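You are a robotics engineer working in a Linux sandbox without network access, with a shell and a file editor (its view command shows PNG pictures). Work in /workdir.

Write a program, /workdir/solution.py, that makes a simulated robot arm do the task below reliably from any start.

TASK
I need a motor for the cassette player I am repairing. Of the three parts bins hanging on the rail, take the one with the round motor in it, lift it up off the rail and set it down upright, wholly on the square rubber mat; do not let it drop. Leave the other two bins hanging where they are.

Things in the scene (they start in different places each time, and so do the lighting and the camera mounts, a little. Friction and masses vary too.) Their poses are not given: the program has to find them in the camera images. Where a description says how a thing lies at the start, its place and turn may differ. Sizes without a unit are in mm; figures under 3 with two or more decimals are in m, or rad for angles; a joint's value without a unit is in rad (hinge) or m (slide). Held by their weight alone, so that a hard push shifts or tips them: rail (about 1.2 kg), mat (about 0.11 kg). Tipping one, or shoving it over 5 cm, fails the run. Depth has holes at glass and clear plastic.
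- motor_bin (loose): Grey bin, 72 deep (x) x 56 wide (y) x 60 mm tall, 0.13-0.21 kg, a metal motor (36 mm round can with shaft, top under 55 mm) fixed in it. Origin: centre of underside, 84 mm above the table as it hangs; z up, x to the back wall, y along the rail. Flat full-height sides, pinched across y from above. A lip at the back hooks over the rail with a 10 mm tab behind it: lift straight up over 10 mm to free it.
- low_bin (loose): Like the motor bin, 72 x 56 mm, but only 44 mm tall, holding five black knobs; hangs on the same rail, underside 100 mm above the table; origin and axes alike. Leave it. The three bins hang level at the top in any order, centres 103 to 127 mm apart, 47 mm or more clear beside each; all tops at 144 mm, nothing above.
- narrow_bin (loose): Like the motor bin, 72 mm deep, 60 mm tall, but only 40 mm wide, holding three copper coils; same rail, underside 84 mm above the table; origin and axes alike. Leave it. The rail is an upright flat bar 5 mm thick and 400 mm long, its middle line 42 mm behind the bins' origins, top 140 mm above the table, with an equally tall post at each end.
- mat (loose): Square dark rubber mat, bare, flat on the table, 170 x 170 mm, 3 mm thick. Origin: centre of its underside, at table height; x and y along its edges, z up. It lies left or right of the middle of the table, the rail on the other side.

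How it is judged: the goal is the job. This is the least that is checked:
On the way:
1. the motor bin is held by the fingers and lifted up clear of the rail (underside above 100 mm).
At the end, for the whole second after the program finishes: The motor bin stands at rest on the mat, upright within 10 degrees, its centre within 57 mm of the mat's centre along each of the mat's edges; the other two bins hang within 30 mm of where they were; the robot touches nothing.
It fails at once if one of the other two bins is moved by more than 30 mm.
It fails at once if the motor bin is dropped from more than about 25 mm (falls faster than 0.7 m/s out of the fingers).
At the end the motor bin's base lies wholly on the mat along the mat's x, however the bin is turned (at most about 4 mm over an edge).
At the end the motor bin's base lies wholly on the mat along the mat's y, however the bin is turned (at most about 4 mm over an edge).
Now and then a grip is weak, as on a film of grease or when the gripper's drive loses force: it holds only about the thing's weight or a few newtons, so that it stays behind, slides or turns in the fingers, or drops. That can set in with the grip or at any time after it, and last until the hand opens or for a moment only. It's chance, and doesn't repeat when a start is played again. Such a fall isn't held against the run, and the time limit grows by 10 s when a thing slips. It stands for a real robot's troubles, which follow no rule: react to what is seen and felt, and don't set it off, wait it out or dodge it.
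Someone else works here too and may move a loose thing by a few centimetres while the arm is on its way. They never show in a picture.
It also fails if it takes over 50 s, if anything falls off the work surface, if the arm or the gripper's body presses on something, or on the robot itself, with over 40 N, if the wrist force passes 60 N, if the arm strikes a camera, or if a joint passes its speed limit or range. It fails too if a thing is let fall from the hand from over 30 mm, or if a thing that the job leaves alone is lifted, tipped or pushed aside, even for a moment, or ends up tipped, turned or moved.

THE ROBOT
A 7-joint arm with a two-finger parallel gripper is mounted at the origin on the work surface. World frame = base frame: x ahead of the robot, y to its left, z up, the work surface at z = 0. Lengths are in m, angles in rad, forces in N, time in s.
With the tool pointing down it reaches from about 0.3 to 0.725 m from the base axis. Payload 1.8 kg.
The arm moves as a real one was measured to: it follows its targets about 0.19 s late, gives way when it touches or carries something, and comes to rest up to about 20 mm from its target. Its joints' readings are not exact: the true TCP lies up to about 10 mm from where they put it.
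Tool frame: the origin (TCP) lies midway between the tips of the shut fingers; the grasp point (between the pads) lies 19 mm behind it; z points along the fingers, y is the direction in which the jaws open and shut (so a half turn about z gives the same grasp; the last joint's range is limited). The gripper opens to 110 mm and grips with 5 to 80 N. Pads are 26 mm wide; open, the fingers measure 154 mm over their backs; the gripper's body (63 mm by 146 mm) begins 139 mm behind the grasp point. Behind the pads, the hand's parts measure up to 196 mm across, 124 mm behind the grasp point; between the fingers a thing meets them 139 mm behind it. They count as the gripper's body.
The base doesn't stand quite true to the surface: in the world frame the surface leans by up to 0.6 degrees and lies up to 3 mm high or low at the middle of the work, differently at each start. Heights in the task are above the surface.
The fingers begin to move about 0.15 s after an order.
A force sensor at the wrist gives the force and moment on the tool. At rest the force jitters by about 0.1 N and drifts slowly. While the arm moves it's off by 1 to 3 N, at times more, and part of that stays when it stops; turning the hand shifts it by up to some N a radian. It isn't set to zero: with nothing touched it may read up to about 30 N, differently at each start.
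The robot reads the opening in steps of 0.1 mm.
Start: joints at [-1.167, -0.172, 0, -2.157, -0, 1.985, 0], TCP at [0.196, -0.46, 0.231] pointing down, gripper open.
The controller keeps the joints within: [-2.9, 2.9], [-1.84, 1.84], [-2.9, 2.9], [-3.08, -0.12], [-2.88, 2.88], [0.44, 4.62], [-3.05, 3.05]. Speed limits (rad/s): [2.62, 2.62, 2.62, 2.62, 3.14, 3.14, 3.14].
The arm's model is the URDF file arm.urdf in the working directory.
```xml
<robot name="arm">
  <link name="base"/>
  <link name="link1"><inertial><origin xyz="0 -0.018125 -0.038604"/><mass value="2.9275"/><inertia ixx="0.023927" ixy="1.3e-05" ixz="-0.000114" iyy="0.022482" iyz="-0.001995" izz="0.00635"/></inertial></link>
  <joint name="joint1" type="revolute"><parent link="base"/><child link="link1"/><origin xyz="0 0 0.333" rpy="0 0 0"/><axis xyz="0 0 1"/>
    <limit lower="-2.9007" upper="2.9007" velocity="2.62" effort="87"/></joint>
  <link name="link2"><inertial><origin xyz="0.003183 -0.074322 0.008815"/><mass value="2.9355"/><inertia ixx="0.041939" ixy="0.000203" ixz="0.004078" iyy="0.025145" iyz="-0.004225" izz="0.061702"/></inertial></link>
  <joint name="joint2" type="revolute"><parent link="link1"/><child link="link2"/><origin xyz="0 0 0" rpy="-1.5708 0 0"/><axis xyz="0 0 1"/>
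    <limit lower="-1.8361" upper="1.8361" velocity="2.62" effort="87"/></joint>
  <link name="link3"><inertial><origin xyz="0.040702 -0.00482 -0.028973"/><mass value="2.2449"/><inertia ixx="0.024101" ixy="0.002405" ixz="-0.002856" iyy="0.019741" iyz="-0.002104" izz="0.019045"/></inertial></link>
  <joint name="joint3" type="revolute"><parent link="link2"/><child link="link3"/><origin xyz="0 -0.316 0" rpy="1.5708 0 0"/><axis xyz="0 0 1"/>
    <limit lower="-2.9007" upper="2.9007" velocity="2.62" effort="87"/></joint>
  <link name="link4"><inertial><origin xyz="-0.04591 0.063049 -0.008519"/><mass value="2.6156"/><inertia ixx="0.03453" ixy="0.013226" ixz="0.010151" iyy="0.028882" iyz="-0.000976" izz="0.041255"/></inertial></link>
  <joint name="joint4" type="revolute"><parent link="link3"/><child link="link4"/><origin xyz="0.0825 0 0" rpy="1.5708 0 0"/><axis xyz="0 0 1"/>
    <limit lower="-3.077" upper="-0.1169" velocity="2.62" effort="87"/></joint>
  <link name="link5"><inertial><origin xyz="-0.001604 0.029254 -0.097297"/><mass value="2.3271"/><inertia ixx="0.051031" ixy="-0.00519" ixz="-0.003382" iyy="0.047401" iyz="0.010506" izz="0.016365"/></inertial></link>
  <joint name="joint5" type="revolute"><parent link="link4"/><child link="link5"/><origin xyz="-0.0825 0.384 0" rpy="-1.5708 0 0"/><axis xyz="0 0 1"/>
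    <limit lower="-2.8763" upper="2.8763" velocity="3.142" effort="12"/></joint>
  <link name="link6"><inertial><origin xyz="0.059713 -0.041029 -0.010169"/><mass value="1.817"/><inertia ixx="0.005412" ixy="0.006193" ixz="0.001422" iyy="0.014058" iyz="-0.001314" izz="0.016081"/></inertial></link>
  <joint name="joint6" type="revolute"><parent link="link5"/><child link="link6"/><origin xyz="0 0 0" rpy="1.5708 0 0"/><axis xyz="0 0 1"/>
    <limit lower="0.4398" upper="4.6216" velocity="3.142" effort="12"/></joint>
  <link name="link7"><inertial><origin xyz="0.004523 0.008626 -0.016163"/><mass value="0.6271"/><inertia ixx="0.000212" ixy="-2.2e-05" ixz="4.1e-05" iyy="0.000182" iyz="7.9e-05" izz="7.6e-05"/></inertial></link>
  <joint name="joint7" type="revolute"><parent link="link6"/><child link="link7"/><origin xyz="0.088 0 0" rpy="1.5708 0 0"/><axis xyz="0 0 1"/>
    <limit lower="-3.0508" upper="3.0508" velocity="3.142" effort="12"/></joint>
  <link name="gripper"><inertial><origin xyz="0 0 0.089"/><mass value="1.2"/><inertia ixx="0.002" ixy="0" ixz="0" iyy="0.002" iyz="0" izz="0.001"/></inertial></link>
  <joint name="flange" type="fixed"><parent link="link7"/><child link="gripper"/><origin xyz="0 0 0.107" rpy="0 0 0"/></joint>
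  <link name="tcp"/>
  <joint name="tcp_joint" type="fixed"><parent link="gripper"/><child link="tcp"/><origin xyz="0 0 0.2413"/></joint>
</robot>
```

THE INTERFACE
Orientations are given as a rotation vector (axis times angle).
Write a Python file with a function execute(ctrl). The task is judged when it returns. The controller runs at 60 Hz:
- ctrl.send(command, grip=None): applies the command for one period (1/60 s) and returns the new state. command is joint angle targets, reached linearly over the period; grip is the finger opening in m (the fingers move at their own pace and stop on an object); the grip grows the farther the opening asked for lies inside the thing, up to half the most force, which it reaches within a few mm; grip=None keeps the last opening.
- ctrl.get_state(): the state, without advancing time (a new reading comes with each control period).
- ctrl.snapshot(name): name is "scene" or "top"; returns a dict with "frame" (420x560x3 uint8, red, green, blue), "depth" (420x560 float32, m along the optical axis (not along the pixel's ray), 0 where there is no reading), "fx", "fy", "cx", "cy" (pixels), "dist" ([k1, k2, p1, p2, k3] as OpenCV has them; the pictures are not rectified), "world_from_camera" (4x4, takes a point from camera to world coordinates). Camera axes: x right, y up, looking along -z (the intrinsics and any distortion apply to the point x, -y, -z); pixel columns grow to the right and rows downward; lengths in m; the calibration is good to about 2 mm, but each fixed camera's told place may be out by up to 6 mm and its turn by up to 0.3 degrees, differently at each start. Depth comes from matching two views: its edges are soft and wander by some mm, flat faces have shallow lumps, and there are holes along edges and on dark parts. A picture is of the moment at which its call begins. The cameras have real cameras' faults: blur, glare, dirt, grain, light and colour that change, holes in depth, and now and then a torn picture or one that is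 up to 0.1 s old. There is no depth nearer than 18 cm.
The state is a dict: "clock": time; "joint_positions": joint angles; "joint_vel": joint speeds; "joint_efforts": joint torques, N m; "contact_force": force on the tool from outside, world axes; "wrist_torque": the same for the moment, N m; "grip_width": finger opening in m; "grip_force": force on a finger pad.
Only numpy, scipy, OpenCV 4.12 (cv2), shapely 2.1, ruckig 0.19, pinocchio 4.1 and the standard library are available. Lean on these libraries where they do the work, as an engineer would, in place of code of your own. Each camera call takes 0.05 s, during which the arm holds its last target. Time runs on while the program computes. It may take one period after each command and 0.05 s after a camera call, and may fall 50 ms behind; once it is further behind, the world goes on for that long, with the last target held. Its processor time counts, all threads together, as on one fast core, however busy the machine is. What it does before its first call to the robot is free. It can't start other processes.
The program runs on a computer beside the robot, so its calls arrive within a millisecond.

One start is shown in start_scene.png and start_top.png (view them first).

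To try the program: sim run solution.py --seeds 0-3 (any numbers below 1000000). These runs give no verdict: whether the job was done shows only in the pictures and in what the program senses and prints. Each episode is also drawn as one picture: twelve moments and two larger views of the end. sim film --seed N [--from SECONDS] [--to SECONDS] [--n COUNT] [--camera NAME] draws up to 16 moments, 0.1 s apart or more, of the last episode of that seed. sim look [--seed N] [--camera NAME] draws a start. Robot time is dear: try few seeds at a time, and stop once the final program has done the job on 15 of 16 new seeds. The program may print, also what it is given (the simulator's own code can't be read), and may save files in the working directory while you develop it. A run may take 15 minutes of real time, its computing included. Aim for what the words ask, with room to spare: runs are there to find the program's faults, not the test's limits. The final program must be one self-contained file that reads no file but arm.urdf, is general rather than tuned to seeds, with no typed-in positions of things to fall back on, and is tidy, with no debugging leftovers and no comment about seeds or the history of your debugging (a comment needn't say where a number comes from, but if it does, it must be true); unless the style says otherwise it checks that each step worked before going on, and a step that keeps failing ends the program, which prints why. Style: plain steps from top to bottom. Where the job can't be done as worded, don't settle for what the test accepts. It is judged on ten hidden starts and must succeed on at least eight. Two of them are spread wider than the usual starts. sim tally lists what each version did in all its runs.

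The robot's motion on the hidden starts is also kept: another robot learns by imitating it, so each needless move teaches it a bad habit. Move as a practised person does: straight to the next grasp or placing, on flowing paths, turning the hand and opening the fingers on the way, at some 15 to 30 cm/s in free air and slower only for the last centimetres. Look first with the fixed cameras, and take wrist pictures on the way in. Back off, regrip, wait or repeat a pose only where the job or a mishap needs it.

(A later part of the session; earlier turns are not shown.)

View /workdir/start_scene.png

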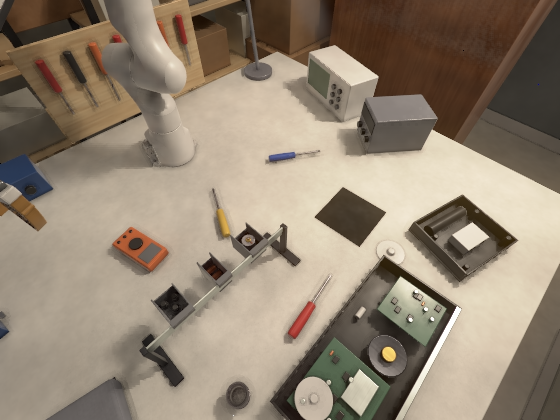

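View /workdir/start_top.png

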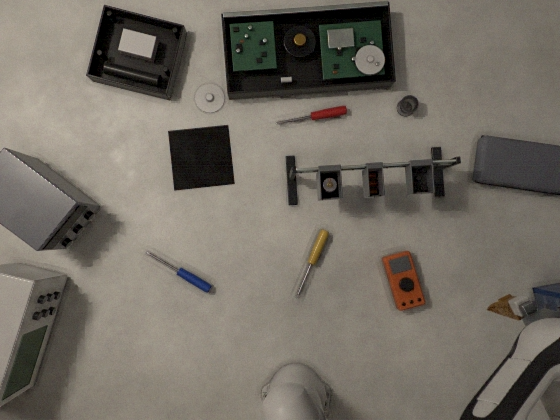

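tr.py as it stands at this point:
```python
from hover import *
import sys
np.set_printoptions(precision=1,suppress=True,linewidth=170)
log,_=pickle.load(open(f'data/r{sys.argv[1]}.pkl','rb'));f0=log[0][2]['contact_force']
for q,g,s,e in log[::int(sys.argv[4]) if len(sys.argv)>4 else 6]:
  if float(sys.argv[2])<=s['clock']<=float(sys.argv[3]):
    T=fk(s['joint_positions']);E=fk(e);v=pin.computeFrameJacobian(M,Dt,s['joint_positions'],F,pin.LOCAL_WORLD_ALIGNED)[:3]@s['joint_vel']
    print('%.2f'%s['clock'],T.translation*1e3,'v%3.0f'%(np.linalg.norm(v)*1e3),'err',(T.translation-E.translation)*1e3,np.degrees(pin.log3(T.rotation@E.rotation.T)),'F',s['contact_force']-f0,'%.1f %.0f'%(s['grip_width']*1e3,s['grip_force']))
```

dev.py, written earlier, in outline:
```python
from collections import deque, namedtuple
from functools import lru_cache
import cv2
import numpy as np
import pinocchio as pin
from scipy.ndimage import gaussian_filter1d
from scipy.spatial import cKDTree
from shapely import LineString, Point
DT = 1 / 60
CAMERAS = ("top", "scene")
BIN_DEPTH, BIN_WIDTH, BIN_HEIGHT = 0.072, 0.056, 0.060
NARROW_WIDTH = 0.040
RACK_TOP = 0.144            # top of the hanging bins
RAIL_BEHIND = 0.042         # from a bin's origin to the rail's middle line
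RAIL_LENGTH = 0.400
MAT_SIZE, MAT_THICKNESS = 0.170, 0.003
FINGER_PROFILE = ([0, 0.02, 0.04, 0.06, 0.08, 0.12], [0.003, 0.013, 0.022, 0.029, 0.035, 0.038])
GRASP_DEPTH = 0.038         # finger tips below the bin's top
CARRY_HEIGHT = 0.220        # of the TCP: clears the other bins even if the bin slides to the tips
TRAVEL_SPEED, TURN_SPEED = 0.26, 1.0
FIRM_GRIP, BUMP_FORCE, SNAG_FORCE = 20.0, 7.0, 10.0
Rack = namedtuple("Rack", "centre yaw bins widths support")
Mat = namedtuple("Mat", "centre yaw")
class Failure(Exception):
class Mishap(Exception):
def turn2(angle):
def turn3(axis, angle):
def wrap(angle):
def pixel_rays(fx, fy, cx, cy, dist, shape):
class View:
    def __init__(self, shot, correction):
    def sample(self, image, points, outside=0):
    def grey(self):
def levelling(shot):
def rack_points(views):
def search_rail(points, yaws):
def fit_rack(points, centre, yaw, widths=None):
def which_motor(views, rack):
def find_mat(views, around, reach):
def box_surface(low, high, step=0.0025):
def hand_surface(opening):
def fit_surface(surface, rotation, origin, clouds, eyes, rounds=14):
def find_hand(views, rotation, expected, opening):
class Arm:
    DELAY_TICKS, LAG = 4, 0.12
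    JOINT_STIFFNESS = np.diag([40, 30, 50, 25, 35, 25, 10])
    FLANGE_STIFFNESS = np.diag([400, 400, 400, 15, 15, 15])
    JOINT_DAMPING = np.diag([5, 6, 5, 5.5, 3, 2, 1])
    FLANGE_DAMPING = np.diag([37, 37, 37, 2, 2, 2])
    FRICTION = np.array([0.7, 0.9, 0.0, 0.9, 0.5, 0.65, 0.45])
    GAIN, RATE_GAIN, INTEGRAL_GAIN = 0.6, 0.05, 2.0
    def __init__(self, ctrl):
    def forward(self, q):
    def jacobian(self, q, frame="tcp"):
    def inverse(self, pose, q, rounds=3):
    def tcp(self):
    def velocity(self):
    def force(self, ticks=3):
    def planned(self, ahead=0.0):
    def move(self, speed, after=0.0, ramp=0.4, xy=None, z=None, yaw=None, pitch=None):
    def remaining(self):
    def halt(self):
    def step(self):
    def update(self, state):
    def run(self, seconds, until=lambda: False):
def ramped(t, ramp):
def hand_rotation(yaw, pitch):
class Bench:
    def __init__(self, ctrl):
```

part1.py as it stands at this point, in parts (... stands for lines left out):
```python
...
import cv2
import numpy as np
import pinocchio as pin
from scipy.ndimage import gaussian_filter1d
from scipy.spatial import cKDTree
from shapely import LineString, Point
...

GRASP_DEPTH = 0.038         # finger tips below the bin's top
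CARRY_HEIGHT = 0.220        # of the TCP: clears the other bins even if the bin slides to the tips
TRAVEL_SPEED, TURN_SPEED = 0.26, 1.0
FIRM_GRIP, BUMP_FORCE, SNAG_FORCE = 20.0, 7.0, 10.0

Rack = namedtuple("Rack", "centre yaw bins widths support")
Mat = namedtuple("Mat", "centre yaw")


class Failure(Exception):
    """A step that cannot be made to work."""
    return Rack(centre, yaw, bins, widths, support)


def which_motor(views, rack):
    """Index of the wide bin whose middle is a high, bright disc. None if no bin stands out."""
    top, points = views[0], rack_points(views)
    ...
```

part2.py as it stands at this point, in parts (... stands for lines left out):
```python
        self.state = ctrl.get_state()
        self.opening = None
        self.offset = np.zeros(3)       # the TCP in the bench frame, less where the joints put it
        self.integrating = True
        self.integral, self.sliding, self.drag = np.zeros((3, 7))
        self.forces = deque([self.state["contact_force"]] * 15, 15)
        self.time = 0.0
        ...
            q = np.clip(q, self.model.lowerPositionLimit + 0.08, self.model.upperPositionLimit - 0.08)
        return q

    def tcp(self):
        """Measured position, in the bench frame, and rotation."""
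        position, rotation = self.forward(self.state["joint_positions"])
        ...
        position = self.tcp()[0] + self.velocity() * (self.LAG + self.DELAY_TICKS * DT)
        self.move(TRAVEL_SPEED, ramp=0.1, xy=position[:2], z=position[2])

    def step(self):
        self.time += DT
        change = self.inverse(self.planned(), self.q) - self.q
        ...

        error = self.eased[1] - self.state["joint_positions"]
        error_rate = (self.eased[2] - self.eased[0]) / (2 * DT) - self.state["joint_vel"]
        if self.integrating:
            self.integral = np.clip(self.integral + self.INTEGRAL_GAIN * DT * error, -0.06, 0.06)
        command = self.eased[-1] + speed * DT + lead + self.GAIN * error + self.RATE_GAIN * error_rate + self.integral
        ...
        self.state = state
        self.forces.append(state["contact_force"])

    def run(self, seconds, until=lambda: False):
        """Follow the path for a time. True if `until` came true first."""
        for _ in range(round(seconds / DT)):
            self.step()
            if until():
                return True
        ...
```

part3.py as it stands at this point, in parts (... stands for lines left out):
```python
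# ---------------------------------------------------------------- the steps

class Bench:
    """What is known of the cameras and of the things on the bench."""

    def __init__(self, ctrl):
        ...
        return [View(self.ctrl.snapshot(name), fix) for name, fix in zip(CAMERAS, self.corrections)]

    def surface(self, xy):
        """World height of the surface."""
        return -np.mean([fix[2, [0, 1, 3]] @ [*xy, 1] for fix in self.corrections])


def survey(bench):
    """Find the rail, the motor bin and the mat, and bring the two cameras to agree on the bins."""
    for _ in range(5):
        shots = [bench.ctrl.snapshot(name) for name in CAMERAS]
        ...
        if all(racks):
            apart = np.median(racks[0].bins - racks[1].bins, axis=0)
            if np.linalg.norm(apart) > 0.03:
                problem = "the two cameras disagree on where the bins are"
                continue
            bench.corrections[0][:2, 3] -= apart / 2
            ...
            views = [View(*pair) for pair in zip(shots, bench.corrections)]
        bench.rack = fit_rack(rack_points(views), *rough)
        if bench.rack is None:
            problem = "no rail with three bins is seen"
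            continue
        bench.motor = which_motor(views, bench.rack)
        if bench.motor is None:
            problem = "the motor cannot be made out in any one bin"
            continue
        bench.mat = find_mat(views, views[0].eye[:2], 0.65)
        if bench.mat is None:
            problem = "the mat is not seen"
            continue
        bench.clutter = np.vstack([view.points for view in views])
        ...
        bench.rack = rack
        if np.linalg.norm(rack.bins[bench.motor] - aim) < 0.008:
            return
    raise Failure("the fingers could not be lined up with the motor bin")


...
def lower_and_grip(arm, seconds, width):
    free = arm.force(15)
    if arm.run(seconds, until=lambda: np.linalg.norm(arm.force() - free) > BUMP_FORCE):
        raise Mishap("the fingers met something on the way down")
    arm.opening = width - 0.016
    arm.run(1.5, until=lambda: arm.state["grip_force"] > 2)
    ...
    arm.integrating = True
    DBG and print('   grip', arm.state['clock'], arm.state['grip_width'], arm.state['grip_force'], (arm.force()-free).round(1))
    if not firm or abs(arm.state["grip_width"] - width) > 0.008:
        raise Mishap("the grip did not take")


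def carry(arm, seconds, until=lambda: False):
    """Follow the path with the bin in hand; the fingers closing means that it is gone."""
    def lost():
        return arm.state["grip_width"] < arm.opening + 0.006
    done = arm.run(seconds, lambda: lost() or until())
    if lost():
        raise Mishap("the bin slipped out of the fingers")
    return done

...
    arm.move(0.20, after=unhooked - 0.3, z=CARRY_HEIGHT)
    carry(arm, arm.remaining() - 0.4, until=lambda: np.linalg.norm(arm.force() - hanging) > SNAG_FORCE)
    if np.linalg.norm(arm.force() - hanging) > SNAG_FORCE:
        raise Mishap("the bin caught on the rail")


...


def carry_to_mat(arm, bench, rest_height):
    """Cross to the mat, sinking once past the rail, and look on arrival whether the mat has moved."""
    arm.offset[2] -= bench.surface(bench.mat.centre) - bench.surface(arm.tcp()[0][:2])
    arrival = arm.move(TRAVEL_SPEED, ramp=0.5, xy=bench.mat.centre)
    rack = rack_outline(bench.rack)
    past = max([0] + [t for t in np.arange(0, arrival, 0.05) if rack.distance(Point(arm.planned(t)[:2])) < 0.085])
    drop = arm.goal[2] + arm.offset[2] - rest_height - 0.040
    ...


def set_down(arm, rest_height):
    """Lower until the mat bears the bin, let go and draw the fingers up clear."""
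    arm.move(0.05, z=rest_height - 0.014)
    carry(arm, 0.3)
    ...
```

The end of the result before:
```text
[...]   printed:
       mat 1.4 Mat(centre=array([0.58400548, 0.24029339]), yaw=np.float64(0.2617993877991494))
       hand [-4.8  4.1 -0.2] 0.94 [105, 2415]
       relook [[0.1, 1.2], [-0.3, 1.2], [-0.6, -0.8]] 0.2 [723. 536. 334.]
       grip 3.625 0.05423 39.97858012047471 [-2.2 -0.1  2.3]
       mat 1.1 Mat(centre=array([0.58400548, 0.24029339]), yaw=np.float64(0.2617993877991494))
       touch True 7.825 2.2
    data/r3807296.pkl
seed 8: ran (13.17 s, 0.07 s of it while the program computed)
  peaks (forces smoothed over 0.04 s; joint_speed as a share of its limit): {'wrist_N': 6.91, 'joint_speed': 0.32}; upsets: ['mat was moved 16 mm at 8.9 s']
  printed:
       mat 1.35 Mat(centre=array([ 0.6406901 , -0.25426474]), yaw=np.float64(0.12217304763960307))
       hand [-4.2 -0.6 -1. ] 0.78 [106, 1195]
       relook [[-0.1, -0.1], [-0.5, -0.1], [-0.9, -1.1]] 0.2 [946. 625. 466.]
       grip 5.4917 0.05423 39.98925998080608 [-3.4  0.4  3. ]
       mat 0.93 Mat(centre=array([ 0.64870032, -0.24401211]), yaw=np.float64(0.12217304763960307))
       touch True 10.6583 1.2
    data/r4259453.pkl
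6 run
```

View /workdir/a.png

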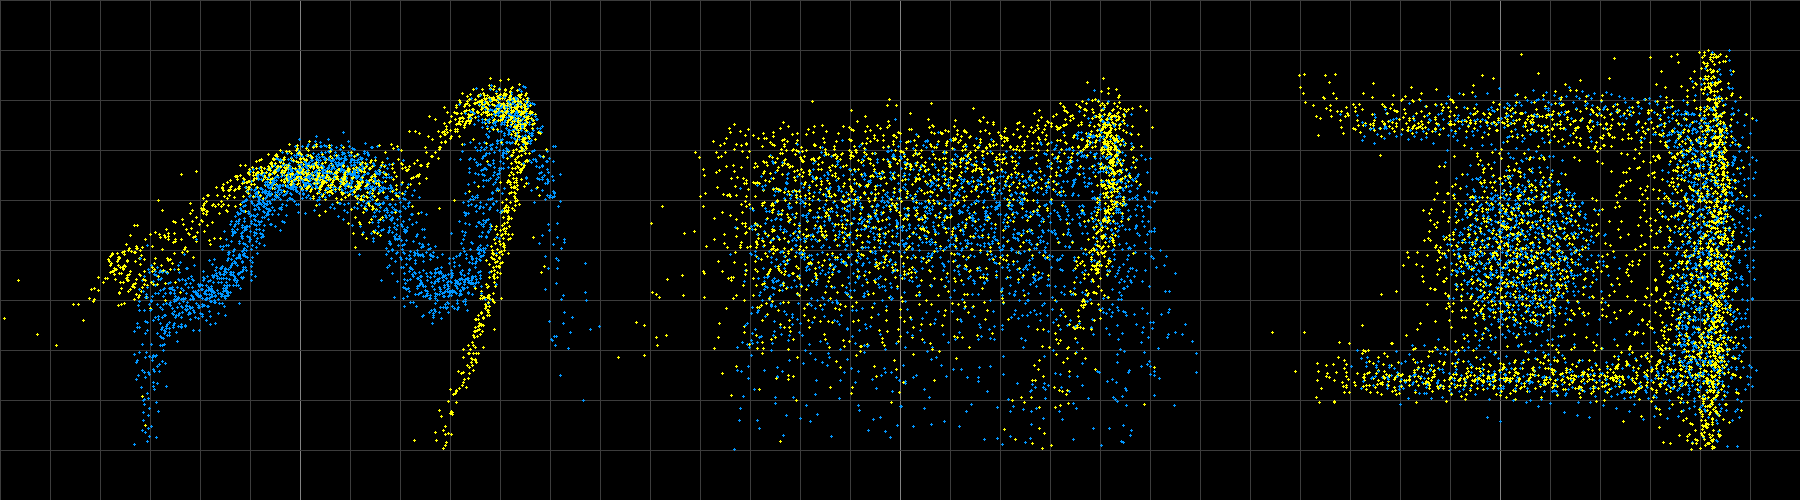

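```bash
cd /workdir; python3 tr.py 3998632 1.8 9.5 8
python3 - <<'E'
s=open('part1.py').read()
s=s.replace("import gaussian_filter1d","import distance_transform_edt, gaussian_filter1d, map_coordinates")
s=s.replace('Mat = namedtuple("Mat", "centre yaw")\n','Mat = namedtuple("Mat", "centre yaw")\nLooseBin = namedtuple("LooseBin", "origin rotation")\n')
s=s.rstrip()+'''


def bin_surface():
    """Points on the motor bin, in its own frame."""
    x, y, z, wall = BIN_DEPTH / 2, BIN_WIDTH / 2, BIN_HEIGHT, 0.003
    boxes = {"floor": ([-x, -y, 0], [x, y, wall]),
             "left": ([-x, y - wall, 0], [x, y, z]),
             "right": ([-x, -y, 0], [x, wall - y, z]),
             "back": ([x - wall, -y, 0], [x, y, z]),
             "front": ([-x, -y, 0], [wall - x, y, 0.036]),
             "lip": ([x, -y, z - 0.012], [x + 0.012, y, z]),
             "motor": ([-0.015, -0.016, 0], [0.017, 0.016, 0.047])}
    return np.vstack([box_surface(*box, step=0.002)[:, :3] for box in boxes.values()])


def find_loose_bin(views, clutter, around):
    """The motor bin standing or lying on the bench near a point. None if it is not seen."""
    p = np.vstack([view.points for view in views])
    p = p[(p[:, 2] < 0.095) & (np.linalg.norm(p[:, :2] - around, axis=1) < 0.3)]
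    p = p[np.isinf(clutter.query(p, distance_upper_bound=0.008)[0])]
    tall = p[p[:, 2] > 0.025][::3, :2]
    if len(tall) < 30:
        return None
    middle = tall[cKDTree(tall).query_ball_point(tall, 0.045, return_length=True).argmax()]
    p = p[np.linalg.norm(p[:, :2] - middle, axis=1) < 0.08]
    p = p[::1 + len(p) // 250]

    cell, centre = 0.002, np.array([0, 0, BIN_HEIGHT / 2])
    model = bin_surface() - centre
    empty = np.ones((65, 65, 65), bool)
    empty[tuple(np.round(model / cell + 32).astype(int).T)] = False
    misfit = np.minimum(distance_transform_edt(empty) * cell, 0.008)

    # Try each way it can rest: upright, on its front, on its back and lip, upside down, on either side.
    rests = [turn3("y", np.radians(a)) for a in (0, -90, 76, 180)] + [turn3("x", np.radians(a)) for a in (-90, 90)]
    nudges = np.vstack([np.zeros(3), np.eye(3), -np.eye(3)]) * [1, 1, 25]
    candidates = []
    for rest in rests:
        height = MAT_THICKNESS / 2 - (model @ rest[2]).min()
        poses = np.c_[np.tile(np.percentile(p[:, :2], (3, 97), axis=0).mean(0), (8, 1)), np.arange(8) * np.pi / 4]
        for size in np.geomspace(0.008, 0.001, 12):
            trials = poses[:, None] + size * nudges
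            dx, dy = p[:, 0] - trials[..., [0]], p[:, 1] - trials[..., [1]]
            cos, sin = np.cos(trials[..., [2]]), np.sin(trials[..., [2]])
            local = np.broadcast_arrays(cos * dx + sin * dy, cos * dy - sin * dx, p[:, 2] - height)
            costs = map_coordinates(misfit, np.tensordot(rest.T, local, 1) / cell + 32, order=1, cval=0.008).mean(-1)
            poses = trials[np.arange(len(poses)), costs.argmin(1)]
        for (x, y, yaw), cost in zip(poses, costs.min(1)):
            rotation = turn3("z", yaw) @ rest
            shape = (model[::11] @ rotation.T + [x, y, height])[None]
            seen_through = np.mean([v.sample(v.height, shape) < shape[..., 2] - 0.025 for v in views])
            candidates.append((cost + 0.003 * seen_through, LooseBin([x, y, height] - rotation @ centre, rotation)))
    cost, found = min(candidates, key=lambda c: c[0])
    DBG and print('   loose', (np.array([c[0] for c in candidates]).reshape(6,8).min(1)*1e3).round(2), found.origin.round(3), found.rotation.round(2).tolist())
    return found if cost < 0.004 else None

'''
open('part1.py','w').write(s)

s=open('part2.py').read()
s=s.replace('''    def tcp(self):''','''    def reaches(self, poses):
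        """Whether the hand can go through these poses in turn, well away from singular postures."""
        q, poses = self.q, [self.goal, *poses]
        for start, end in zip(poses, poses[1:]):
            for pose in np.linspace(start, end, 12):
                q = self.inverse(pose, q, rounds=5)
                position, rotation = self.forward(q)
                if (np.linalg.norm(position - pose[:3]) > 0.002 or abs(rotation - hand_rotation(*pose[3:])).max() > 0.02
                        or np.linalg.svd(np.delete(self.jacobian(q), 2, 1), compute_uv=False)[-1] < 0.04):
                    return False
        return True

    def tcp(self):''')
open('part2.py','w').write(s)
E
cat > part3.py <<'E'

# ---------------------------------------------------------------- the steps

class Bench:
    """What is known of the cameras and of the things on the bench."""

    def __init__(self, ctrl):
        self.ctrl = ctrl
        self.corrections = self.rack = self.motor = self.mat = self.clutter = None

    def look(self):
        return [View(self.ctrl.snapshot(name), fix) for name, fix in zip(CAMERAS, self.corrections)]

    def surface(self, xy):
        """World height of the surface."""
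        return -np.mean([fix[2, [0, 1, 3]] @ [*xy, 1] for fix in self.corrections])


def survey(bench):
    """Find the rail, the motor bin and the mat, and bring the two cameras to agree on the bins."""
    for _ in range(6):
        shots = [bench.ctrl.snapshot(name) for name in CAMERAS]
        bench.corrections = [levelling(shot) for shot in shots]
        views = [View(*pair) for pair in zip(shots, bench.corrections)]
        rough = search_rail(rack_points(views), np.radians(np.arange(-90, 91, 3)))
        racks = [fit_rack(rack_points([view]), *rough) for view in views]
        if all(racks):
            apart = np.median(racks[0].bins - racks[1].bins, axis=0)
            if np.linalg.norm(apart) > 0.03:
                problem = "the two cameras disagree on where the bins are"
                continue
            bench.corrections[0][:2, 3] -= apart / 2
            bench.corrections[1][:2, 3] += apart / 2
            views = [View(*pair) for pair in zip(shots, bench.corrections)]
        bench.rack = fit_rack(rack_points(views), *rough)
        if bench.rack is None:
            problem = "no rail with three bins is seen"
            continue
        bench.motor = which_motor(views, bench.rack)
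        if bench.motor is None:
            problem = "the motor cannot be made out in any one bin"
            continue
        bench.mat = find_mat(views, views[0].eye[:2], 0.65)
        if bench.mat is None:
            problem = "the mat is not seen"
            continue
        p = np.vstack([view.points for view in views])
        others = (p[:, 2] < 0.2) & (np.linalg.norm(p[:, :2] - bench.rack.bins[bench.motor], axis=1) > 0.05)
        bench.clutter = cKDTree(p[others | (p[:, 2] < 0.05)], balanced_tree=False)
        return
    raise Failure(problem)


def opening_on_rail(bench):
    """The finger opening that leaves as much room to the neighbouring bins as to the motor bin."""
    rack = bench.rack
    gaps = np.linalg.norm(rack.bins - rack.bins[bench.motor], axis=1) - (rack.widths + BIN_WIDTH) / 2
    room = np.delete(gaps, bench.motor).min() - np.interp(GRASP_DEPTH, *FINGER_PROFILE)
    return BIN_WIDTH + np.clip(room, 0.012, 0.036)


def reach_over_rail(arm, bench):
    """Bring the fingers over the motor bin, and see in one look where both really are."""
    arm.offset[2] = -bench.surface(bench.rack.bins[bench.motor])
    for _ in range(6):
        arm.opening = opening_on_rail(bench)
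        aim = bench.rack.bins[bench.motor]
        arrival = arm.move(TRAVEL_SPEED, ramp=0.5, xy=aim, yaw=bench.rack.yaw)
        arm.move(0.07, after=max(arrival - 0.8, 0), z=HOVER_HEIGHT)
        arm.run(arrival)

        views = []
        for name, fix in zip(CAMERAS, bench.corrections):
            arm.update(arm.ctrl.get_state())
            views.append(View(arm.ctrl.snapshot(name), fix))
        position, rotation = arm.tcp()
        hand = find_hand(views, rotation, position, arm.state["grip_width"])
        rack = refind_rack(views, bench.rack)
        DBG and print('   relook', arm.state['clock'], rack and ((rack.bins-bench.rack.bins)@turn2(rack.yaw)*1e3).round(1).tolist(), rack and np.degrees(rack.yaw-bench.rack.yaw).round(1), rack and rack.support.round())
        if hand is None or rack is None:
            continue
        arm.offset += hand - position
        bench.rack = rack
        if np.linalg.norm(rack.bins[bench.motor] - aim) < 0.008:
            return
    raise Failure("the fingers could not be lined up with the motor bin")


def lower_and_grip(arm, width):
    """Finish the descent around the bin, feeling for bumps, and close the fingers firmly on it."""
    free = arm.force(15)
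    if arm.run(arm.remaining(), until=lambda: np.linalg.norm(arm.force() - free) > BUMP_FORCE):
        raise Mishap("the fingers met something on the way down")
    for _ in range(2):
        arm.opening = width - SQUEEZE
        arm.run(1.0, until=lambda: arm.state["grip_width"] < width + 0.002 or arm.state["grip_force"] > FIRM_GRIP)
        firm = arm.run(0.4, until=lambda: arm.state["grip_force"] > FIRM_GRIP, yielding=True)
        DBG and print('   grip', arm.state['clock'], arm.state['grip_width'], arm.state['grip_force'], (arm.force()-free).round(1))
        if abs(arm.state["grip_width"] - width) > 0.008:
            break
        if firm:
            return
        arm.opening = width + 0.014
        arm.run(1.0, until=lambda: arm.state["grip_width"] > width + 0.012)
    raise Mishap("the grip did not take")


def carry(arm, seconds, until=lambda: False):
    """Follow the path with the bin in hand; the fingers closing means that it is gone."""
    def lost():
        return arm.state["grip_width"] < arm.opening + SQUEEZE / 3
    done = arm.run(seconds, lambda: lost() or until())
    if lost():
        raise Mishap("the bin slipped out of the fingers")
    return done


def take_from_rail(arm, bench):
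    """Pinch the hanging bin and lift it straight up, gently until its tab is free of the rail."""
    reach_over_rail(arm, bench)
    grasp_height = RACK_TOP - GRASP_DEPTH
    arm.move(0.06, ramp=0.25, xy=bench.rack.bins[bench.motor], yaw=bench.rack.yaw)
    arm.move(0.11, ramp=0.35, z=grasp_height)
    lower_and_grip(arm, BIN_WIDTH)

    hanging = arm.force()
    unhooked = arm.move(0.05, ramp=0.3, z=grasp_height + 0.018)
    arm.move(0.20, after=unhooked - 0.3, z=CARRY_HEIGHT)
    if carry(arm, unhooked + 0.1, until=lambda: hanging[2] - arm.force()[2] > SNAG_FORCE):
        arm.halt()
        arm.run(arm.move(0.05, z=grasp_height))
        raise Mishap("the bin caught on the rail")
    carry(arm, arm.remaining() - 0.4)
    return np.array([0, 0, MAT_THICKNESS + BIN_HEIGHT - GRASP_DEPTH, bench.rack.yaw, 0])


def carry_to_mat(arm, bench, placing):
    """Cross to the mat, sinking once past the rail, and look on arrival whether the mat has moved.

    `placing` is the hand's pose, counted from the mat's centre, at which the bin will rest there.
    """
    arm.offset[2] -= bench.surface(bench.mat.centre) - bench.surface(arm.tcp()[0][:2])
    arrival = arm.move(TRAVEL_SPEED, ramp=0.5, xy=bench.mat.centre + placing[:2], yaw=placing[3], pitch=placing[4])
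    ends = bench.rack.centre + np.array([[-0.035, -0.175], [-0.035, 0.175]]) @ turn2(bench.rack.yaw).T
    near_rack = LineString(ends).buffer(0.045, cap_style="square").buffer(0.085)
    past = max([0] + [t for t in np.arange(0, arrival, 0.05) if near_rack.contains(Point(arm.planned(t)[:2]))])
    above = placing[2] + GRASP_DEPTH
    arm.move(min(0.18, (CARRY_HEIGHT - above) / max(arrival - past - 0.1, 0.1)), after=past, z=above)
    carry(arm, arrival - 0.1)
    mat = find_mat(bench.look(), bench.mat.centre, 0.2)
    if mat and np.linalg.norm(mat.centre - bench.mat.centre) > 0.012:
        bench.mat = mat
        arm.move(0.15, xy=mat.centre + placing[:2])
    carry(arm, arm.remaining() - 0.4)


def set_down(arm, placing):
    """Lower until the mat bears the bin, let go and draw the fingers up clear."""
    arm.move(0.045, z=placing[2] - 0.014)
    carry(arm, 0.4)
    held = arm.force(15)[2]
    t = carry(arm, arm.remaining() + 0.3, until=lambda: arm.force()[2] - held > TOUCH_FORCE and arm.velocity()[2] > -0.015)
    DBG and print('   touch', t, arm.state['clock'], round((arm.tcp()[0][2]-placing[2])*1e3,1))
    arm.halt()
    width = arm.state["grip_width"]
    arm.opening = width + 0.034
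    if not arm.run(1.5, until=lambda: arm.state["grip_width"] > width + 0.004, yielding=True):
        raise Failure("the fingers do not open")
    risen = arm.move(0.2, z=BIN_HEIGHT + 0.07)
    if placing[4]:
        arm.move(0.2, after=risen - 0.4, z=CARRY_HEIGHT, pitch=0)
    arm.run(arm.remaining() + 0.1)


def stands_on_mat(found, mat):
    if found is None or found.rotation[2, 2] < 0.99:
        return False
    corners = np.array([[1, 1], [1, -1], [-1, 1], [-1, -1]]) * [BIN_DEPTH / 2, BIN_WIDTH / 2]
    corners = found.origin[:2] + corners @ found.rotation[:2, :2].T
    DBG and print('   margin', round(1e3*(MAT_SIZE/2-abs((corners - mat.centre) @ turn2(mat.yaw)).max())))
    return abs((corners - mat.centre) @ turn2(mat.yaw)).max() < MAT_SIZE / 2 - 0.005


def look_for_loose_bin(bench, around):
    views = bench.look()
    bench.mat = find_mat(views, bench.mat.centre, 0.2) or bench.mat
    return find_loose_bin(views, bench.clutter, around)


# ---------------------------------------------------------------- after a mishap

def back_off(arm):
    """Stop, loosen the fingers and rise above the bins."""
    arm.halt()
    arm.opening = max(arm.opening, BIN_WIDTH + 0.020)
    if arm.state["grip_force"] > 1:
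        arm.opening = min(arm.state["grip_width"] + 0.020, 0.110)
        arm.run(0.3, yielding=True)
    arm.run(arm.move(0.15, z=max(HOVER_HEIGHT, arm.tcp()[0][2])))


def still_on_rail(bench):
    rack = refind_rack(bench.look(), bench.rack)
    if rack is None or rack.support[bench.motor] < 0.35 * bench.rack.support[bench.motor]:
        return False
    bench.rack = rack
    return True


def locate_fallen_bin(arm, bench, around):
    """Swing the arm outwards, out of the top camera's way, and find the bin on the bench."""
    aside = 0.85 * turn2(np.copysign(0.45, around[1])) @ around
    arm.move(0.2, z=CARRY_HEIGHT)
    arm.run(arm.move(TRAVEL_SPEED, xy=aside, pitch=0))
    for _ in range(3):
        found = look_for_loose_bin(bench, around)
        if found:
            return found
    raise Failure("the motor bin is neither on the rail nor to be seen on the bench")


def loose_grasps(found):
    """Ways to take a loose bin, as (hand pose, width, placing height, placing pitch).

    A tipped bin is turned by 75 degrees about the jaw axis, from where it settles on its next face.
    """
    rotation = found.rotation
    on_side = abs(rotation[2, 1]) > 0.5
    jaw, width = (rotation[:, 0], BIN_DEPTH) if on_side else (rotation[:, 1], BIN_WIDTH)
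    shape = found.origin + bin_surface() @ rotation.T
    tcp = found.origin + rotation[:, 2] * (0.012 if on_side else 0.024)
    tcp[2] = shape[:, 2].max() - (0.030 if on_side else GRASP_DEPTH)
    for yaw in sorted(wrap(np.arctan2(jaw[1], jaw[0]) + np.array([-0.5, 0.5]) * np.pi), key=abs):
        lean = rotation[:, 2] @ turn3("z", yaw)[:, 0]
        if rotation[2, 2] > 0.9:
            pitches = [(0, 0), (25, 25), (-25, -25), (45, 45), (-45, -45)]
        else:
            ways = [np.sign(lean)] if abs(lean) > 0.5 else [1, -1]
            pitches = [(way * first, way * (first - 75)) for first in (30, 45, 20) for way in ways]
        for first, last in np.radians(pitches):
            turned = (shape - tcp) @ hand_rotation(yaw, first) @ hand_rotation(yaw, last).T
            yield np.r_[tcp, yaw, first], width, MAT_THICKNESS - turned[:, 2].min(), last


def is_clear(bench, pose, opening):
    hand = hand_surface(opening)[::7, :3] @ hand_rotation(*pose[3:]).T + pose[:3]
    return np.isinf(bench.clutter.query(hand, distance_upper_bound=0.005)[0]).mean() > 0.998


def way_in(pose):
    """The hand pose drawn back along the fingers until the tips are above the hanging bins."""
    fingers = hand_rotation(*pose[3:])[:, 2]
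    return pose + np.r_[fingers * (HOVER_HEIGHT - pose[2]) / fingers[2], 0, 0]


def plan_loose_grasp(arm, bench, found):
    for grasp, width, height, pitch in loose_grasps(found):
        opening = width + 0.028
        for entry in (np.r_[grasp[:2], HOVER_HEIGHT, grasp[3:]], way_in(grasp)):
            if not (all(is_clear(bench, pose, opening) for pose in np.linspace(entry, grasp, 6))
                    and arm.reaches([entry, grasp])):
                continue
            for turn in np.radians([0, 30, -30, 60, -60, 90, -90, 135, -135, 180, -180]):
                placing = np.array([0, 0, height, grasp[3] + turn, pitch])
                on_mat = placing + np.r_[bench.mat.centre, 0, 0, 0]
                over_mat = np.r_[on_mat[:2], CARRY_HEIGHT, on_mat[3:]]
                if (all(is_clear(bench, pose, opening) for pose in np.linspace(over_mat, on_mat, 4))
                        and arm.reaches([entry, over_mat, on_mat])):
                    return entry, grasp, width, placing
    raise Failure("the fallen bin lies where the hand cannot take it without hitting something or overreaching")


def take_from_bench(arm, bench, found):
    entry, grasp, width, placing = plan_loose_grasp(arm, bench, found)
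    DBG and print('   plan', entry.round(3), grasp.round(3), width, placing.round(3))
    arm.opening = width + 0.028
    arm.run(arm.move(TRAVEL_SPEED, xy=entry[:2], z=entry[2], yaw=entry[3], pitch=entry[4]) - 0.2)
    arm.move(0.11, xy=grasp[:2], z=grasp[2])
    lower_and_grip(arm, width)
    carry(arm, arm.move(0.18, xy=entry[:2], z=entry[2]) - 0.4)
    carry(arm, arm.move(0.18, z=CARRY_HEIGHT) - 0.3)
    return placing


# ---------------------------------------------------------------- the job

def move_motor_bin(arm, bench):
    survey(bench)
    fallen = None
    for _ in range(ATTEMPTS):
        try:
            placing = take_from_bench(arm, bench, fallen) if fallen else take_from_rail(arm, bench)
            carry_to_mat(arm, bench, placing)
            set_down(arm, placing)
            if any(stands_on_mat(look_for_loose_bin(bench, bench.mat.centre), bench.mat) for _ in range(2)):
                return
            raise Mishap("the bin is not seen standing on the mat")
        except Mishap as mishap:
            print(f"Mishap: {mishap}.")
        where = arm.tcp()[0][:2]
        back_off(arm)
        if fallen or not still_on_rail(bench):
            fallen = locate_fallen_bin(arm, bench, where)
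            if stands_on_mat(fallen, bench.mat):
                return
    raise Failure(f"the bin is not on the mat after {ATTEMPTS} attempts")


def execute(ctrl):
    try:
        move_motor_bin(Arm(ctrl), Bench(ctrl))
        print("The motor bin stands on the mat.")
    except Failure as failure:
        print(f"Stopped: {failure}.")
E
python3 - <<'E'
s=open('part1.py').read()
s=s.replace('''TRAVEL_SPEED, TURN_SPEED = 0.26, 1.0
FIRM_GRIP, BUMP_FORCE, SNAG_FORCE = 20.0, 7.0, 10.0
''','''HOVER_HEIGHT = RACK_TOP + 0.040
SQUEEZE = 0.016             # how far inside the bin's width the fingers are sent
TRAVEL_SPEED, TURN_SPEED = 0.26, 1.0
FIRM_GRIP, TOUCH_FORCE, BUMP_FORCE, SNAG_FORCE = 20.0, 3.0, 7.0, 10.0
ATTEMPTS = 4
''')
s=s.replace('''def which_motor''','''def refind_rack(views, rack):
    """The same rack, which may have been moved a little. None if it is not seen with its three bins."""
    points = rack_points(views)
    points = points[np.linalg.norm(points[:, :2] - rack.centre, axis=1) < 0.3]
    if len(points) < 200:
        return None
    again = fit_rack(points, *search_rail(points, rack.yaw + np.radians(np.arange(-15, 16, 3))), rack.widths)
    return again if again and np.linalg.norm(again.bins - rack.bins, axis=1).max() < 0.07 else None


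def which_motor''')
open('part1.py','w').write(s)
s=open('part2.py').read()
s=s.replace("        self.integrating = True\n","").replace("def step(self):","def step(self, yielding):").replace("if self.integrating:","if not yielding:").replace("self.step()","self.step(yielding)")
s=s.replace('''until=lambda: False):
        """Follow the path for a time. True if `until` came true first."""''','''until=lambda: False, yielding=False):
        """Follow the path for a time; a yielding arm builds up no push. True if `until` came true first."""''')
open('part2.py','w').write(s)
s=open('part3.py').read()
s=s.replace('''        others = (p[:, 2] < 0.2) & (np.linalg.norm(p[:, :2] - bench.rack.bins[bench.motor], axis=1) > 0.05)
        bench.clutter = cKDTree(p[others | (p[:, 2] < 0.05)], balanced_tree=False)
''','''        x, y = ((p[:, :2] - bench.rack.bins[bench.motor]) @ turn2(bench.rack.yaw)).T
        motor_bin = (x > -0.07) & (x < BIN_DEPTH / 2) & (abs(y) < 0.06) & (p[:, 2] > 0.04)
        bench.clutter = cKDTree(p[~motor_bin & (p[:, 2] < 0.2)], balanced_tree=False)
''')
s=s.replace("    return np.isinf(bench.clutter.query(hand, distance_upper_bound=0.005)[0]).mean() > 0.998","    return bench.clutter.query_ball_point(hand, 0.006, return_length=True).max() < 6")
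s=s.replace("def is_clear(bench, pose, opening):\n",'def is_clear(bench, pose, opening):\n    """Whether the hand at this pose is near no more than stray depth points."""\n')
open('part3.py','w').write(s)
E
cat part1.py part2.py part3.py tail.py > dev.py
cat > t4.py <<'E'
from dev import *
import dev,pickle,glob,time
for f in glob.glob('data/r*.pkl'):
    log,shots=pickle.load(open(f,'rb'));it=iter(shots[:2]+shots[-2:])
    class C: snapshot=lambda s,n:next(it)[2]
    dev.DBG=False;b=Bench(C());survey(b);dev.DBG=True;t=time.process_time()
    print(stands_on_mat(look_for_loose_bin(b,b.mat.centre),b.mat),np.round([np.cos(b.rack.yaw),-np.sin(b.rack.yaw)],2),time.process_time()-t)
E
OMP_NUM_THREADS=1 python3 t4.py
```

```text
1.84 [ 487.8 -359.9  210.7] v231 err [ 3.2  1.8 -1.2] [0.1 0.1 0.8] F [ 1.1 -0.2 -0.8] 91.8 0
1.98 [ 510.2 -352.   201.5] v151 err [ 2.7  1.5 -1.3] [0.1 0.1 0.7] F [ 0.6 -1.7  1.2] 91.8 0
2.21 [ 523.6 -347.4  186.9] v 38 err [ 0.7  0.5 -1.7] [0.1 0.2 0.3] F [-0.3  0.2 -0.4] 91.8 0
2.34 [ 525.  -347.8  183.6] v 28 err [ 0.3 -0.5 -1. ] [0.1 0.1 0.1] F [-0.8 -0.8  0.4] 91.8 0
2.48 [ 527.3 -348.   179. ] v 53 err [ 0.8  0.2 -0.3] [0.  0.1 0.1] F [-0.3 -1.1  0.8] 91.8 0
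2.61 [ 529.4 -349.3  170. ] v 89 err [ 1.1  0.4 -0.3] [0.  0.1 0.1] F [ 0.3 -0.6  1.2] 91.8 0
2.74 [ 529.6 -349.5  156.6] v104 err [ 0.7  0.8 -1.8] [0.  0.1 0.1] F [ 0.  -0.3  0. ] 91.8 0
2.88 [ 529.4 -349.3  143.2] v 95 err [ 0.3  1.1 -2.2] [0.1 0.1 0.1] F [-0.6 -0.7  0.1] 91.8 0
3.01 [ 529.5 -349.5  130.5] v 96 err [ 0.4  1.  -1.7] [0.  0.  0.1] F [ 0.2 -1.7  0.2] 91.8 0
3.14 [ 529.6 -349.5  117.7] v 92 err [ 0.5  1.  -1.4] [0.  0.  0.1] F [-0.8 -2.  -0. ] 91.8 0
3.27 [ 529.7 -349.7  107.9] v 51 err [ 0.5  0.8 -1.4] [-0.  -0.   0.1] F [-1.1 -0.4  0.3] 91.8 0
3.41 [ 529.6 -349.9  103.9] v 11 err [ 0.5  0.5 -0.8] [-0.  -0.   0.1] F [-0.9 -0.8 -0.5] 91.8 0
3.54 [ 529.7 -350.1  103.3] v  2 err [ 0.6  0.4 -0.1] [-0.  -0.   0.1] F [-0.2 -0.8 -0.3] 65.9 0
3.67 [ 529.8 -350.3  103.2] v  2 err [0.7 0.1 0.3] [-0.  -0.1  0.1] F [-1.2  0.3  2.6] 54.3 40
3.81 [ 529.8 -350.3  103.2] v  1 err [0.7 0.1 0.3] [-0.  -0.1  0.1] F [-1.2  0.1  2.8] 54.3 40
3.94 [ 529.9 -350.3  103.6] v  4 err [ 0.8  0.1 -1.1] [-0.1 -0.1  0.1] F [ 0.2 -1.  -2.3] 54.3 40
4.08 [ 529.8 -350.3  105.5] v 29 err [ 0.7  0.1 -3.8] [0.  0.  0.1] F [ 0.5 -0.5 -2.1] 54.3 40
4.21 [ 529.7 -350.5  111.7] v 66 err [ 0.6 -0.1 -4.2] [0.1 0.1 0. ] F [ 0.  -0.9 -2.4] 54.3 40
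4.34 [ 529.5 -350.8  124.2] v123 err [ 0.4 -0.4 -2.5] [0.1 0.1 0. ] F [ 0.  -0.6 -1.6] 54.3 40
4.47 [ 529.5 -350.9  144.8] v183 err [ 0.2 -0.3 -0.4] [0. 0. 0.] F [-0.8  1.  -3.2] 54.3 40
4.61 [ 529.9 -351.2  170.7] v198 err [ 0.6 -0.6  1.6] [-0.  -0.1  0. ] F [ 0.6  0.1 -3. ] 54.3 40
4.74 [ 529.  -349.4  194.8] v158 err [-0.4 -1.2  2.2] [ 0.  -0.   0.1] F [-0.3 -0.2  0.3] 54.3 40
4.88 [ 528.9 -338.2  209.9] v153 err [-0.6 -0.9  1.8] [0.1 0.1 0.1] F [-2.4 -1.3 -0.9] 54.3 40
5.01 [ 529.4 -313.   214.7] v237 err [-0.5  1.9  0.5] [0.2 0.3 0.1] F [-1.3 -1.  -3.1] 54.3 40
5.14 [ 530.4 -280.3  215.4] v253 err [-0.   4.  -0.7] [0.1 0.2 0.1] F [ 1.6 -0.3 -0.8] 54.3 40
5.28 [ 530.5 -246.3  216. ] v254 err [-0.5  4.6 -0.8] [0.1 0.2 0.1] F [-0.  -0.4 -2.4] 54.3 40
5.41 [ 530.6 -212.4  216.4] v257 err [-0.8  4.2 -0.5] [0.1 0.1 0.1] F [ 0.5 -0.  -2.7] 54.3 40
5.54 [ 530.9 -177.9  216.3] v260 err [-1.   4.2 -0.6] [0.1 0.1 0.1] F [ 0.3 -0.4 -2.8] 54.3 40
5.67 [ 531.4 -143.2  216.2] v259 err [-0.9  4.2 -0.7] [0.  0.1 0. ] F [-0.3 -2.3 -2.8] 54.3 40
5.81 [ 531.8 -108.7  216.1] v260 err [-0.8  4.1 -0.7] [0.  0.1 0. ] F [-0.3 -1.3  0.2] 54.3 40
5.94 [532.3 -74.2 216.3] v258 err [-0.7  4.  -0.6] [0. 0. 0.] F [-2.1 -0.6 -2.3] 54.3 40
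6.08 [532.7 -39.6 216.4] v259 err [-0.7  3.9 -0.4] [0. 0. 0.] F [-0.2 -1.6 -0.8] 54.3 40
6.21 [533.2  -5.1 216.4] v259 err [-0.6  3.9 -0.4] [0. 0. 0.] F [-0.4 -1.3 -1.8] 54.3 40
6.34 [532.8  29.5 216.6] v258 err [-1.5  3.8 -0.2] [ 0. -0. -0.] F [-0.2 -1.5 -2.7] 54.3 40
6.47 [532.9  64.  216.7] v259 err [-1.8  3.7  0.6] [ 0.  -0.1 -0. ] F [ 0.1 -1.8 -2.1] 54.3 40
6.61 [533.4  98.4 210.4] v276 err [-1.7  3.5  0.8] [ 0. -0. -0.] F [ 0.1  0.1 -1.5] 54.3 40
6.74 [534.7 132.4 192.4] v299 err [-0.9  3.5 -0.5] [ 0. -0. -0.] F [-1.8 -2.3  0.1] 54.3 40
6.88 [535.7 161.2 167.3] v267 err [-0.2  3.5 -2.2] [ 0.   0.  -0.1] F [ 0.7  2.6 -3. ] 54.3 40
7.11 [535.1 183.1 122.2] v161 err [-0.7  1.2 -4.3] [-0.   0.2 -0.1] F [-1.7 -0.1 -3.5] 54.3 40
7.24 [535.  184.1 105. ] v121 err [-0.6 -0.9 -6.6] [-0.1  0.3 -0.1] F [-0.2 -1.4 -1.4] 54.3 40
7.38 [536.4 186.5  88.9] v126 err [ 0.7  0.6 -1.5] [ 0.  -0.1 -0.1] F [ 0.7 -0.8 -1.9] 54.3 40
7.51 [535.8 187.3  72.9] v108 err [0.2 1.2 0.5] [ 0.1 -0.2 -0. ] F [ 0.1 -0.4 -2.1] 54.3 40
7.64 [535.5 187.2  61. ] v 74 err [0.  1.  0.1] [ 0.1 -0.1 -0. ] F [-0.2 -1.1 -2.4] 54.3 40
7.78 [535.6 187.2  52.4] v 56 err [ 0.2  1.  -0.3] [ 0.  -0.1 -0. ] F [-0.1 -0.2 -1.6] 54.3 40
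7.91 [535.7 187.3  45.3] v 51 err [ 0.3  1.1 -0.3] [ 0.  -0.1 -0. ] F [ 0.7 -1.2 -1.8] 54.3 40
8.04 [535.6 187.2  38.6] v 50 err [ 0.3  1.  -0.3] [ 0.  -0.1 -0. ] F [ 0.3  0.3 -2. ] 54.3 40
8.18 [535.6 187.2  31.8] v 50 err [ 0.2  1.  -0.4] [ 0.  -0.1 -0. ] F [-0.2 -0.9 -1.8] 54.3 40
8.31 [535.7 186.9  26.4] v 23 err [0.3 0.7 0.9] [ 0.  -0.1 -0. ] F [-4.6 -0.8  6.2] 54.3 40
8.44 [536.1 187.1  26.7] v  6 err [0.7 0.9 6.1] [ 0.  -0.2 -0. ] F [-1.5 -1.   0.1] 54.3 40
8.57 [536.4 187.2  27.2] v  5 err [0.9 1.  2.8] [ 0.1 -0.2 -0. ] F [ 0.2 -0.4  0.1] 80.4 0
8.71 [537.  187.5  27.8] v 17 err [1.4 1.3 1.3] [ 0.1 -0.3 -0. ] F [ 0.4 -1.1 -0.5] 84.2 0
8.84 [538.  187.8  33.5] v 84 err [2.3 1.6 0.1] [ 0.1 -0.3 -0. ] F [ 0.1 -0.3 -1.5] 84.4 0
8.97 [538.4 187.9  51. ] v172 err [2.6 1.7 0.7] [ 0.1 -0.2 -0. ] F [-0.4 -1.4 -0.9] 84.4 0
9.11 [538.3 187.9  76.4] v200 err [2.3 1.6 2.6] [ 0.1 -0.2 -0. ] F [-1.3  0.2  0.7] 84.4 0
9.24 [537.4 187.6 102.1] v176 err [1.4 1.3 3.5] [ 0.1 -0.2 -0. ] F [-1.  -0.9  1.6] 84.4 0
9.38 [536.2 187.2 120.7] v 98 err [0.3 0.9 3. ] [ 0.  -0.1 -0. ] F [-0.   0.3  1. ] 84.4 0
   mat 1.05 Mat(centre=array([ 0.5989392 , -0.26995522]), yaw=np.float64(-0.017453292519943295))
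   loose [2.83 4.37 4.25 3.92 3.76 3.79] [ 0.599 -0.26   0.002] [[0.91, 0.41, 0.0], [-0.41, 0.91, 0.0], [0.0, 0.0, 1.0]]
   margin 35
True [0.93 0.37] 0.09868123000000006
   mat 0.98 Mat(centre=array([ 0.61837336, -0.21674644]), yaw=np.float64(0.19198621771937624))
   loose [2.88 4.72 4.52 3.93 4.24 4.04] [ 0.617 -0.214  0.002] [[0.94, 0.35, 0.0], [-0.35, 0.94, 0.0], [0.0, 0.0, 1.0]]
   margin 39
True [0.92 0.38] 0.09438976899999996
   mat 0.99 Mat(centre=array([0.58400548, 0.24029339]), yaw=np.float64(0.2617993877991494))
   loose [3.53 4.64 4.37 4.07 4.14 4.27] [0.583 0.234 0.002] [[0.76, 0.65, 0.0], [-0.65, 0.76, 0.0], [0.0, 0.0, 1.0]]
   margin 34
True [0.78 0.62] 0.1031165799999999
   mat 0.94 Mat(centre=array([0.61269464, 0.25233199]), yaw=np.float64(0.33161255787892263))
   loose [3.08 4.09 3.77 3.43 3.41 3.29] [0.609 0.251 0.002] [[0.94, -0.35, 0.0], [0.35, 0.94, 0.0], [0.0, 0.0, 1.0]]
   margin 44
True [ 0.95 -0.31] 0.11285868999999993
   mat 0.94 Mat(centre=array([ 0.63446151, -0.29250686]), yaw=np.float64(-0.22689280275926285))
   loose [2.97 4.98 4.79 4.1  4.16 4.38] [ 0.635 -0.289  0.002] [[0.98, 0.2, 0.0], [-0.2, 0.98, 0.0], [0.0, 0.0, 1.0]]
   margin 48
True [0.98 0.19] 0.1261278400000001
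   mat 0.87 Mat(centre=array([ 0.51588315, -0.25932666]), yaw=np.float64(-0.15707963267948966))
   loose [2.99 4.4  4.36 3.83 4.22 4.07] [ 0.523 -0.258  0.002] [[0.95, -0.3, 0.0], [0.3, 0.95, 0.0], [0.0, 0.0, 1.0]]
   margin 33
True [ 0.95 -0.31] 0.10167587999999994
   mat 0.92 Mat(centre=array([0.54796381, 0.14093029]), yaw=np.float64(-0.29670597283903605))
   loose [2.83 3.67 3.66 2.71 2.86 2.83] [0.55  0.138 0.062] [[0.98, 0.2, -0.0], [0.2, -0.98, -0.0], [-0.0, 0.0, -1.0]]
False [ 0.98 -0.19] 0.09740936000000011
   mat 0.95 Mat(centre=array([0.53142213, 0.19064935]), yaw=np.float64(-0.3665191429188092))
   loose [3.57 4.22 4.01 4.01 4.13 4.  ] [0.535 0.174 0.002] [[0.5, -0.87, 0.0], [0.87, 0.5, 0.0], [0.0, 0.0, 1.0]]
   margin 31
True [ 0.99 -0.13] 0.09791347999999989
   mat 0.91 Mat(centre=array([ 0.64870032, -0.24401211]), yaw=np.float64(0.12217304763960307))
   loose [2.98 4.78 4.77 4.11 4.24 4.48] [ 0.648 -0.241  0.002] [[1.0, -0.08, 0.0], [0.08, 1.0, 0.0], [0.0, 0.0, 1.0]]
   margin 48
True [ 1.   -0.06] 0.1192561099999998
```

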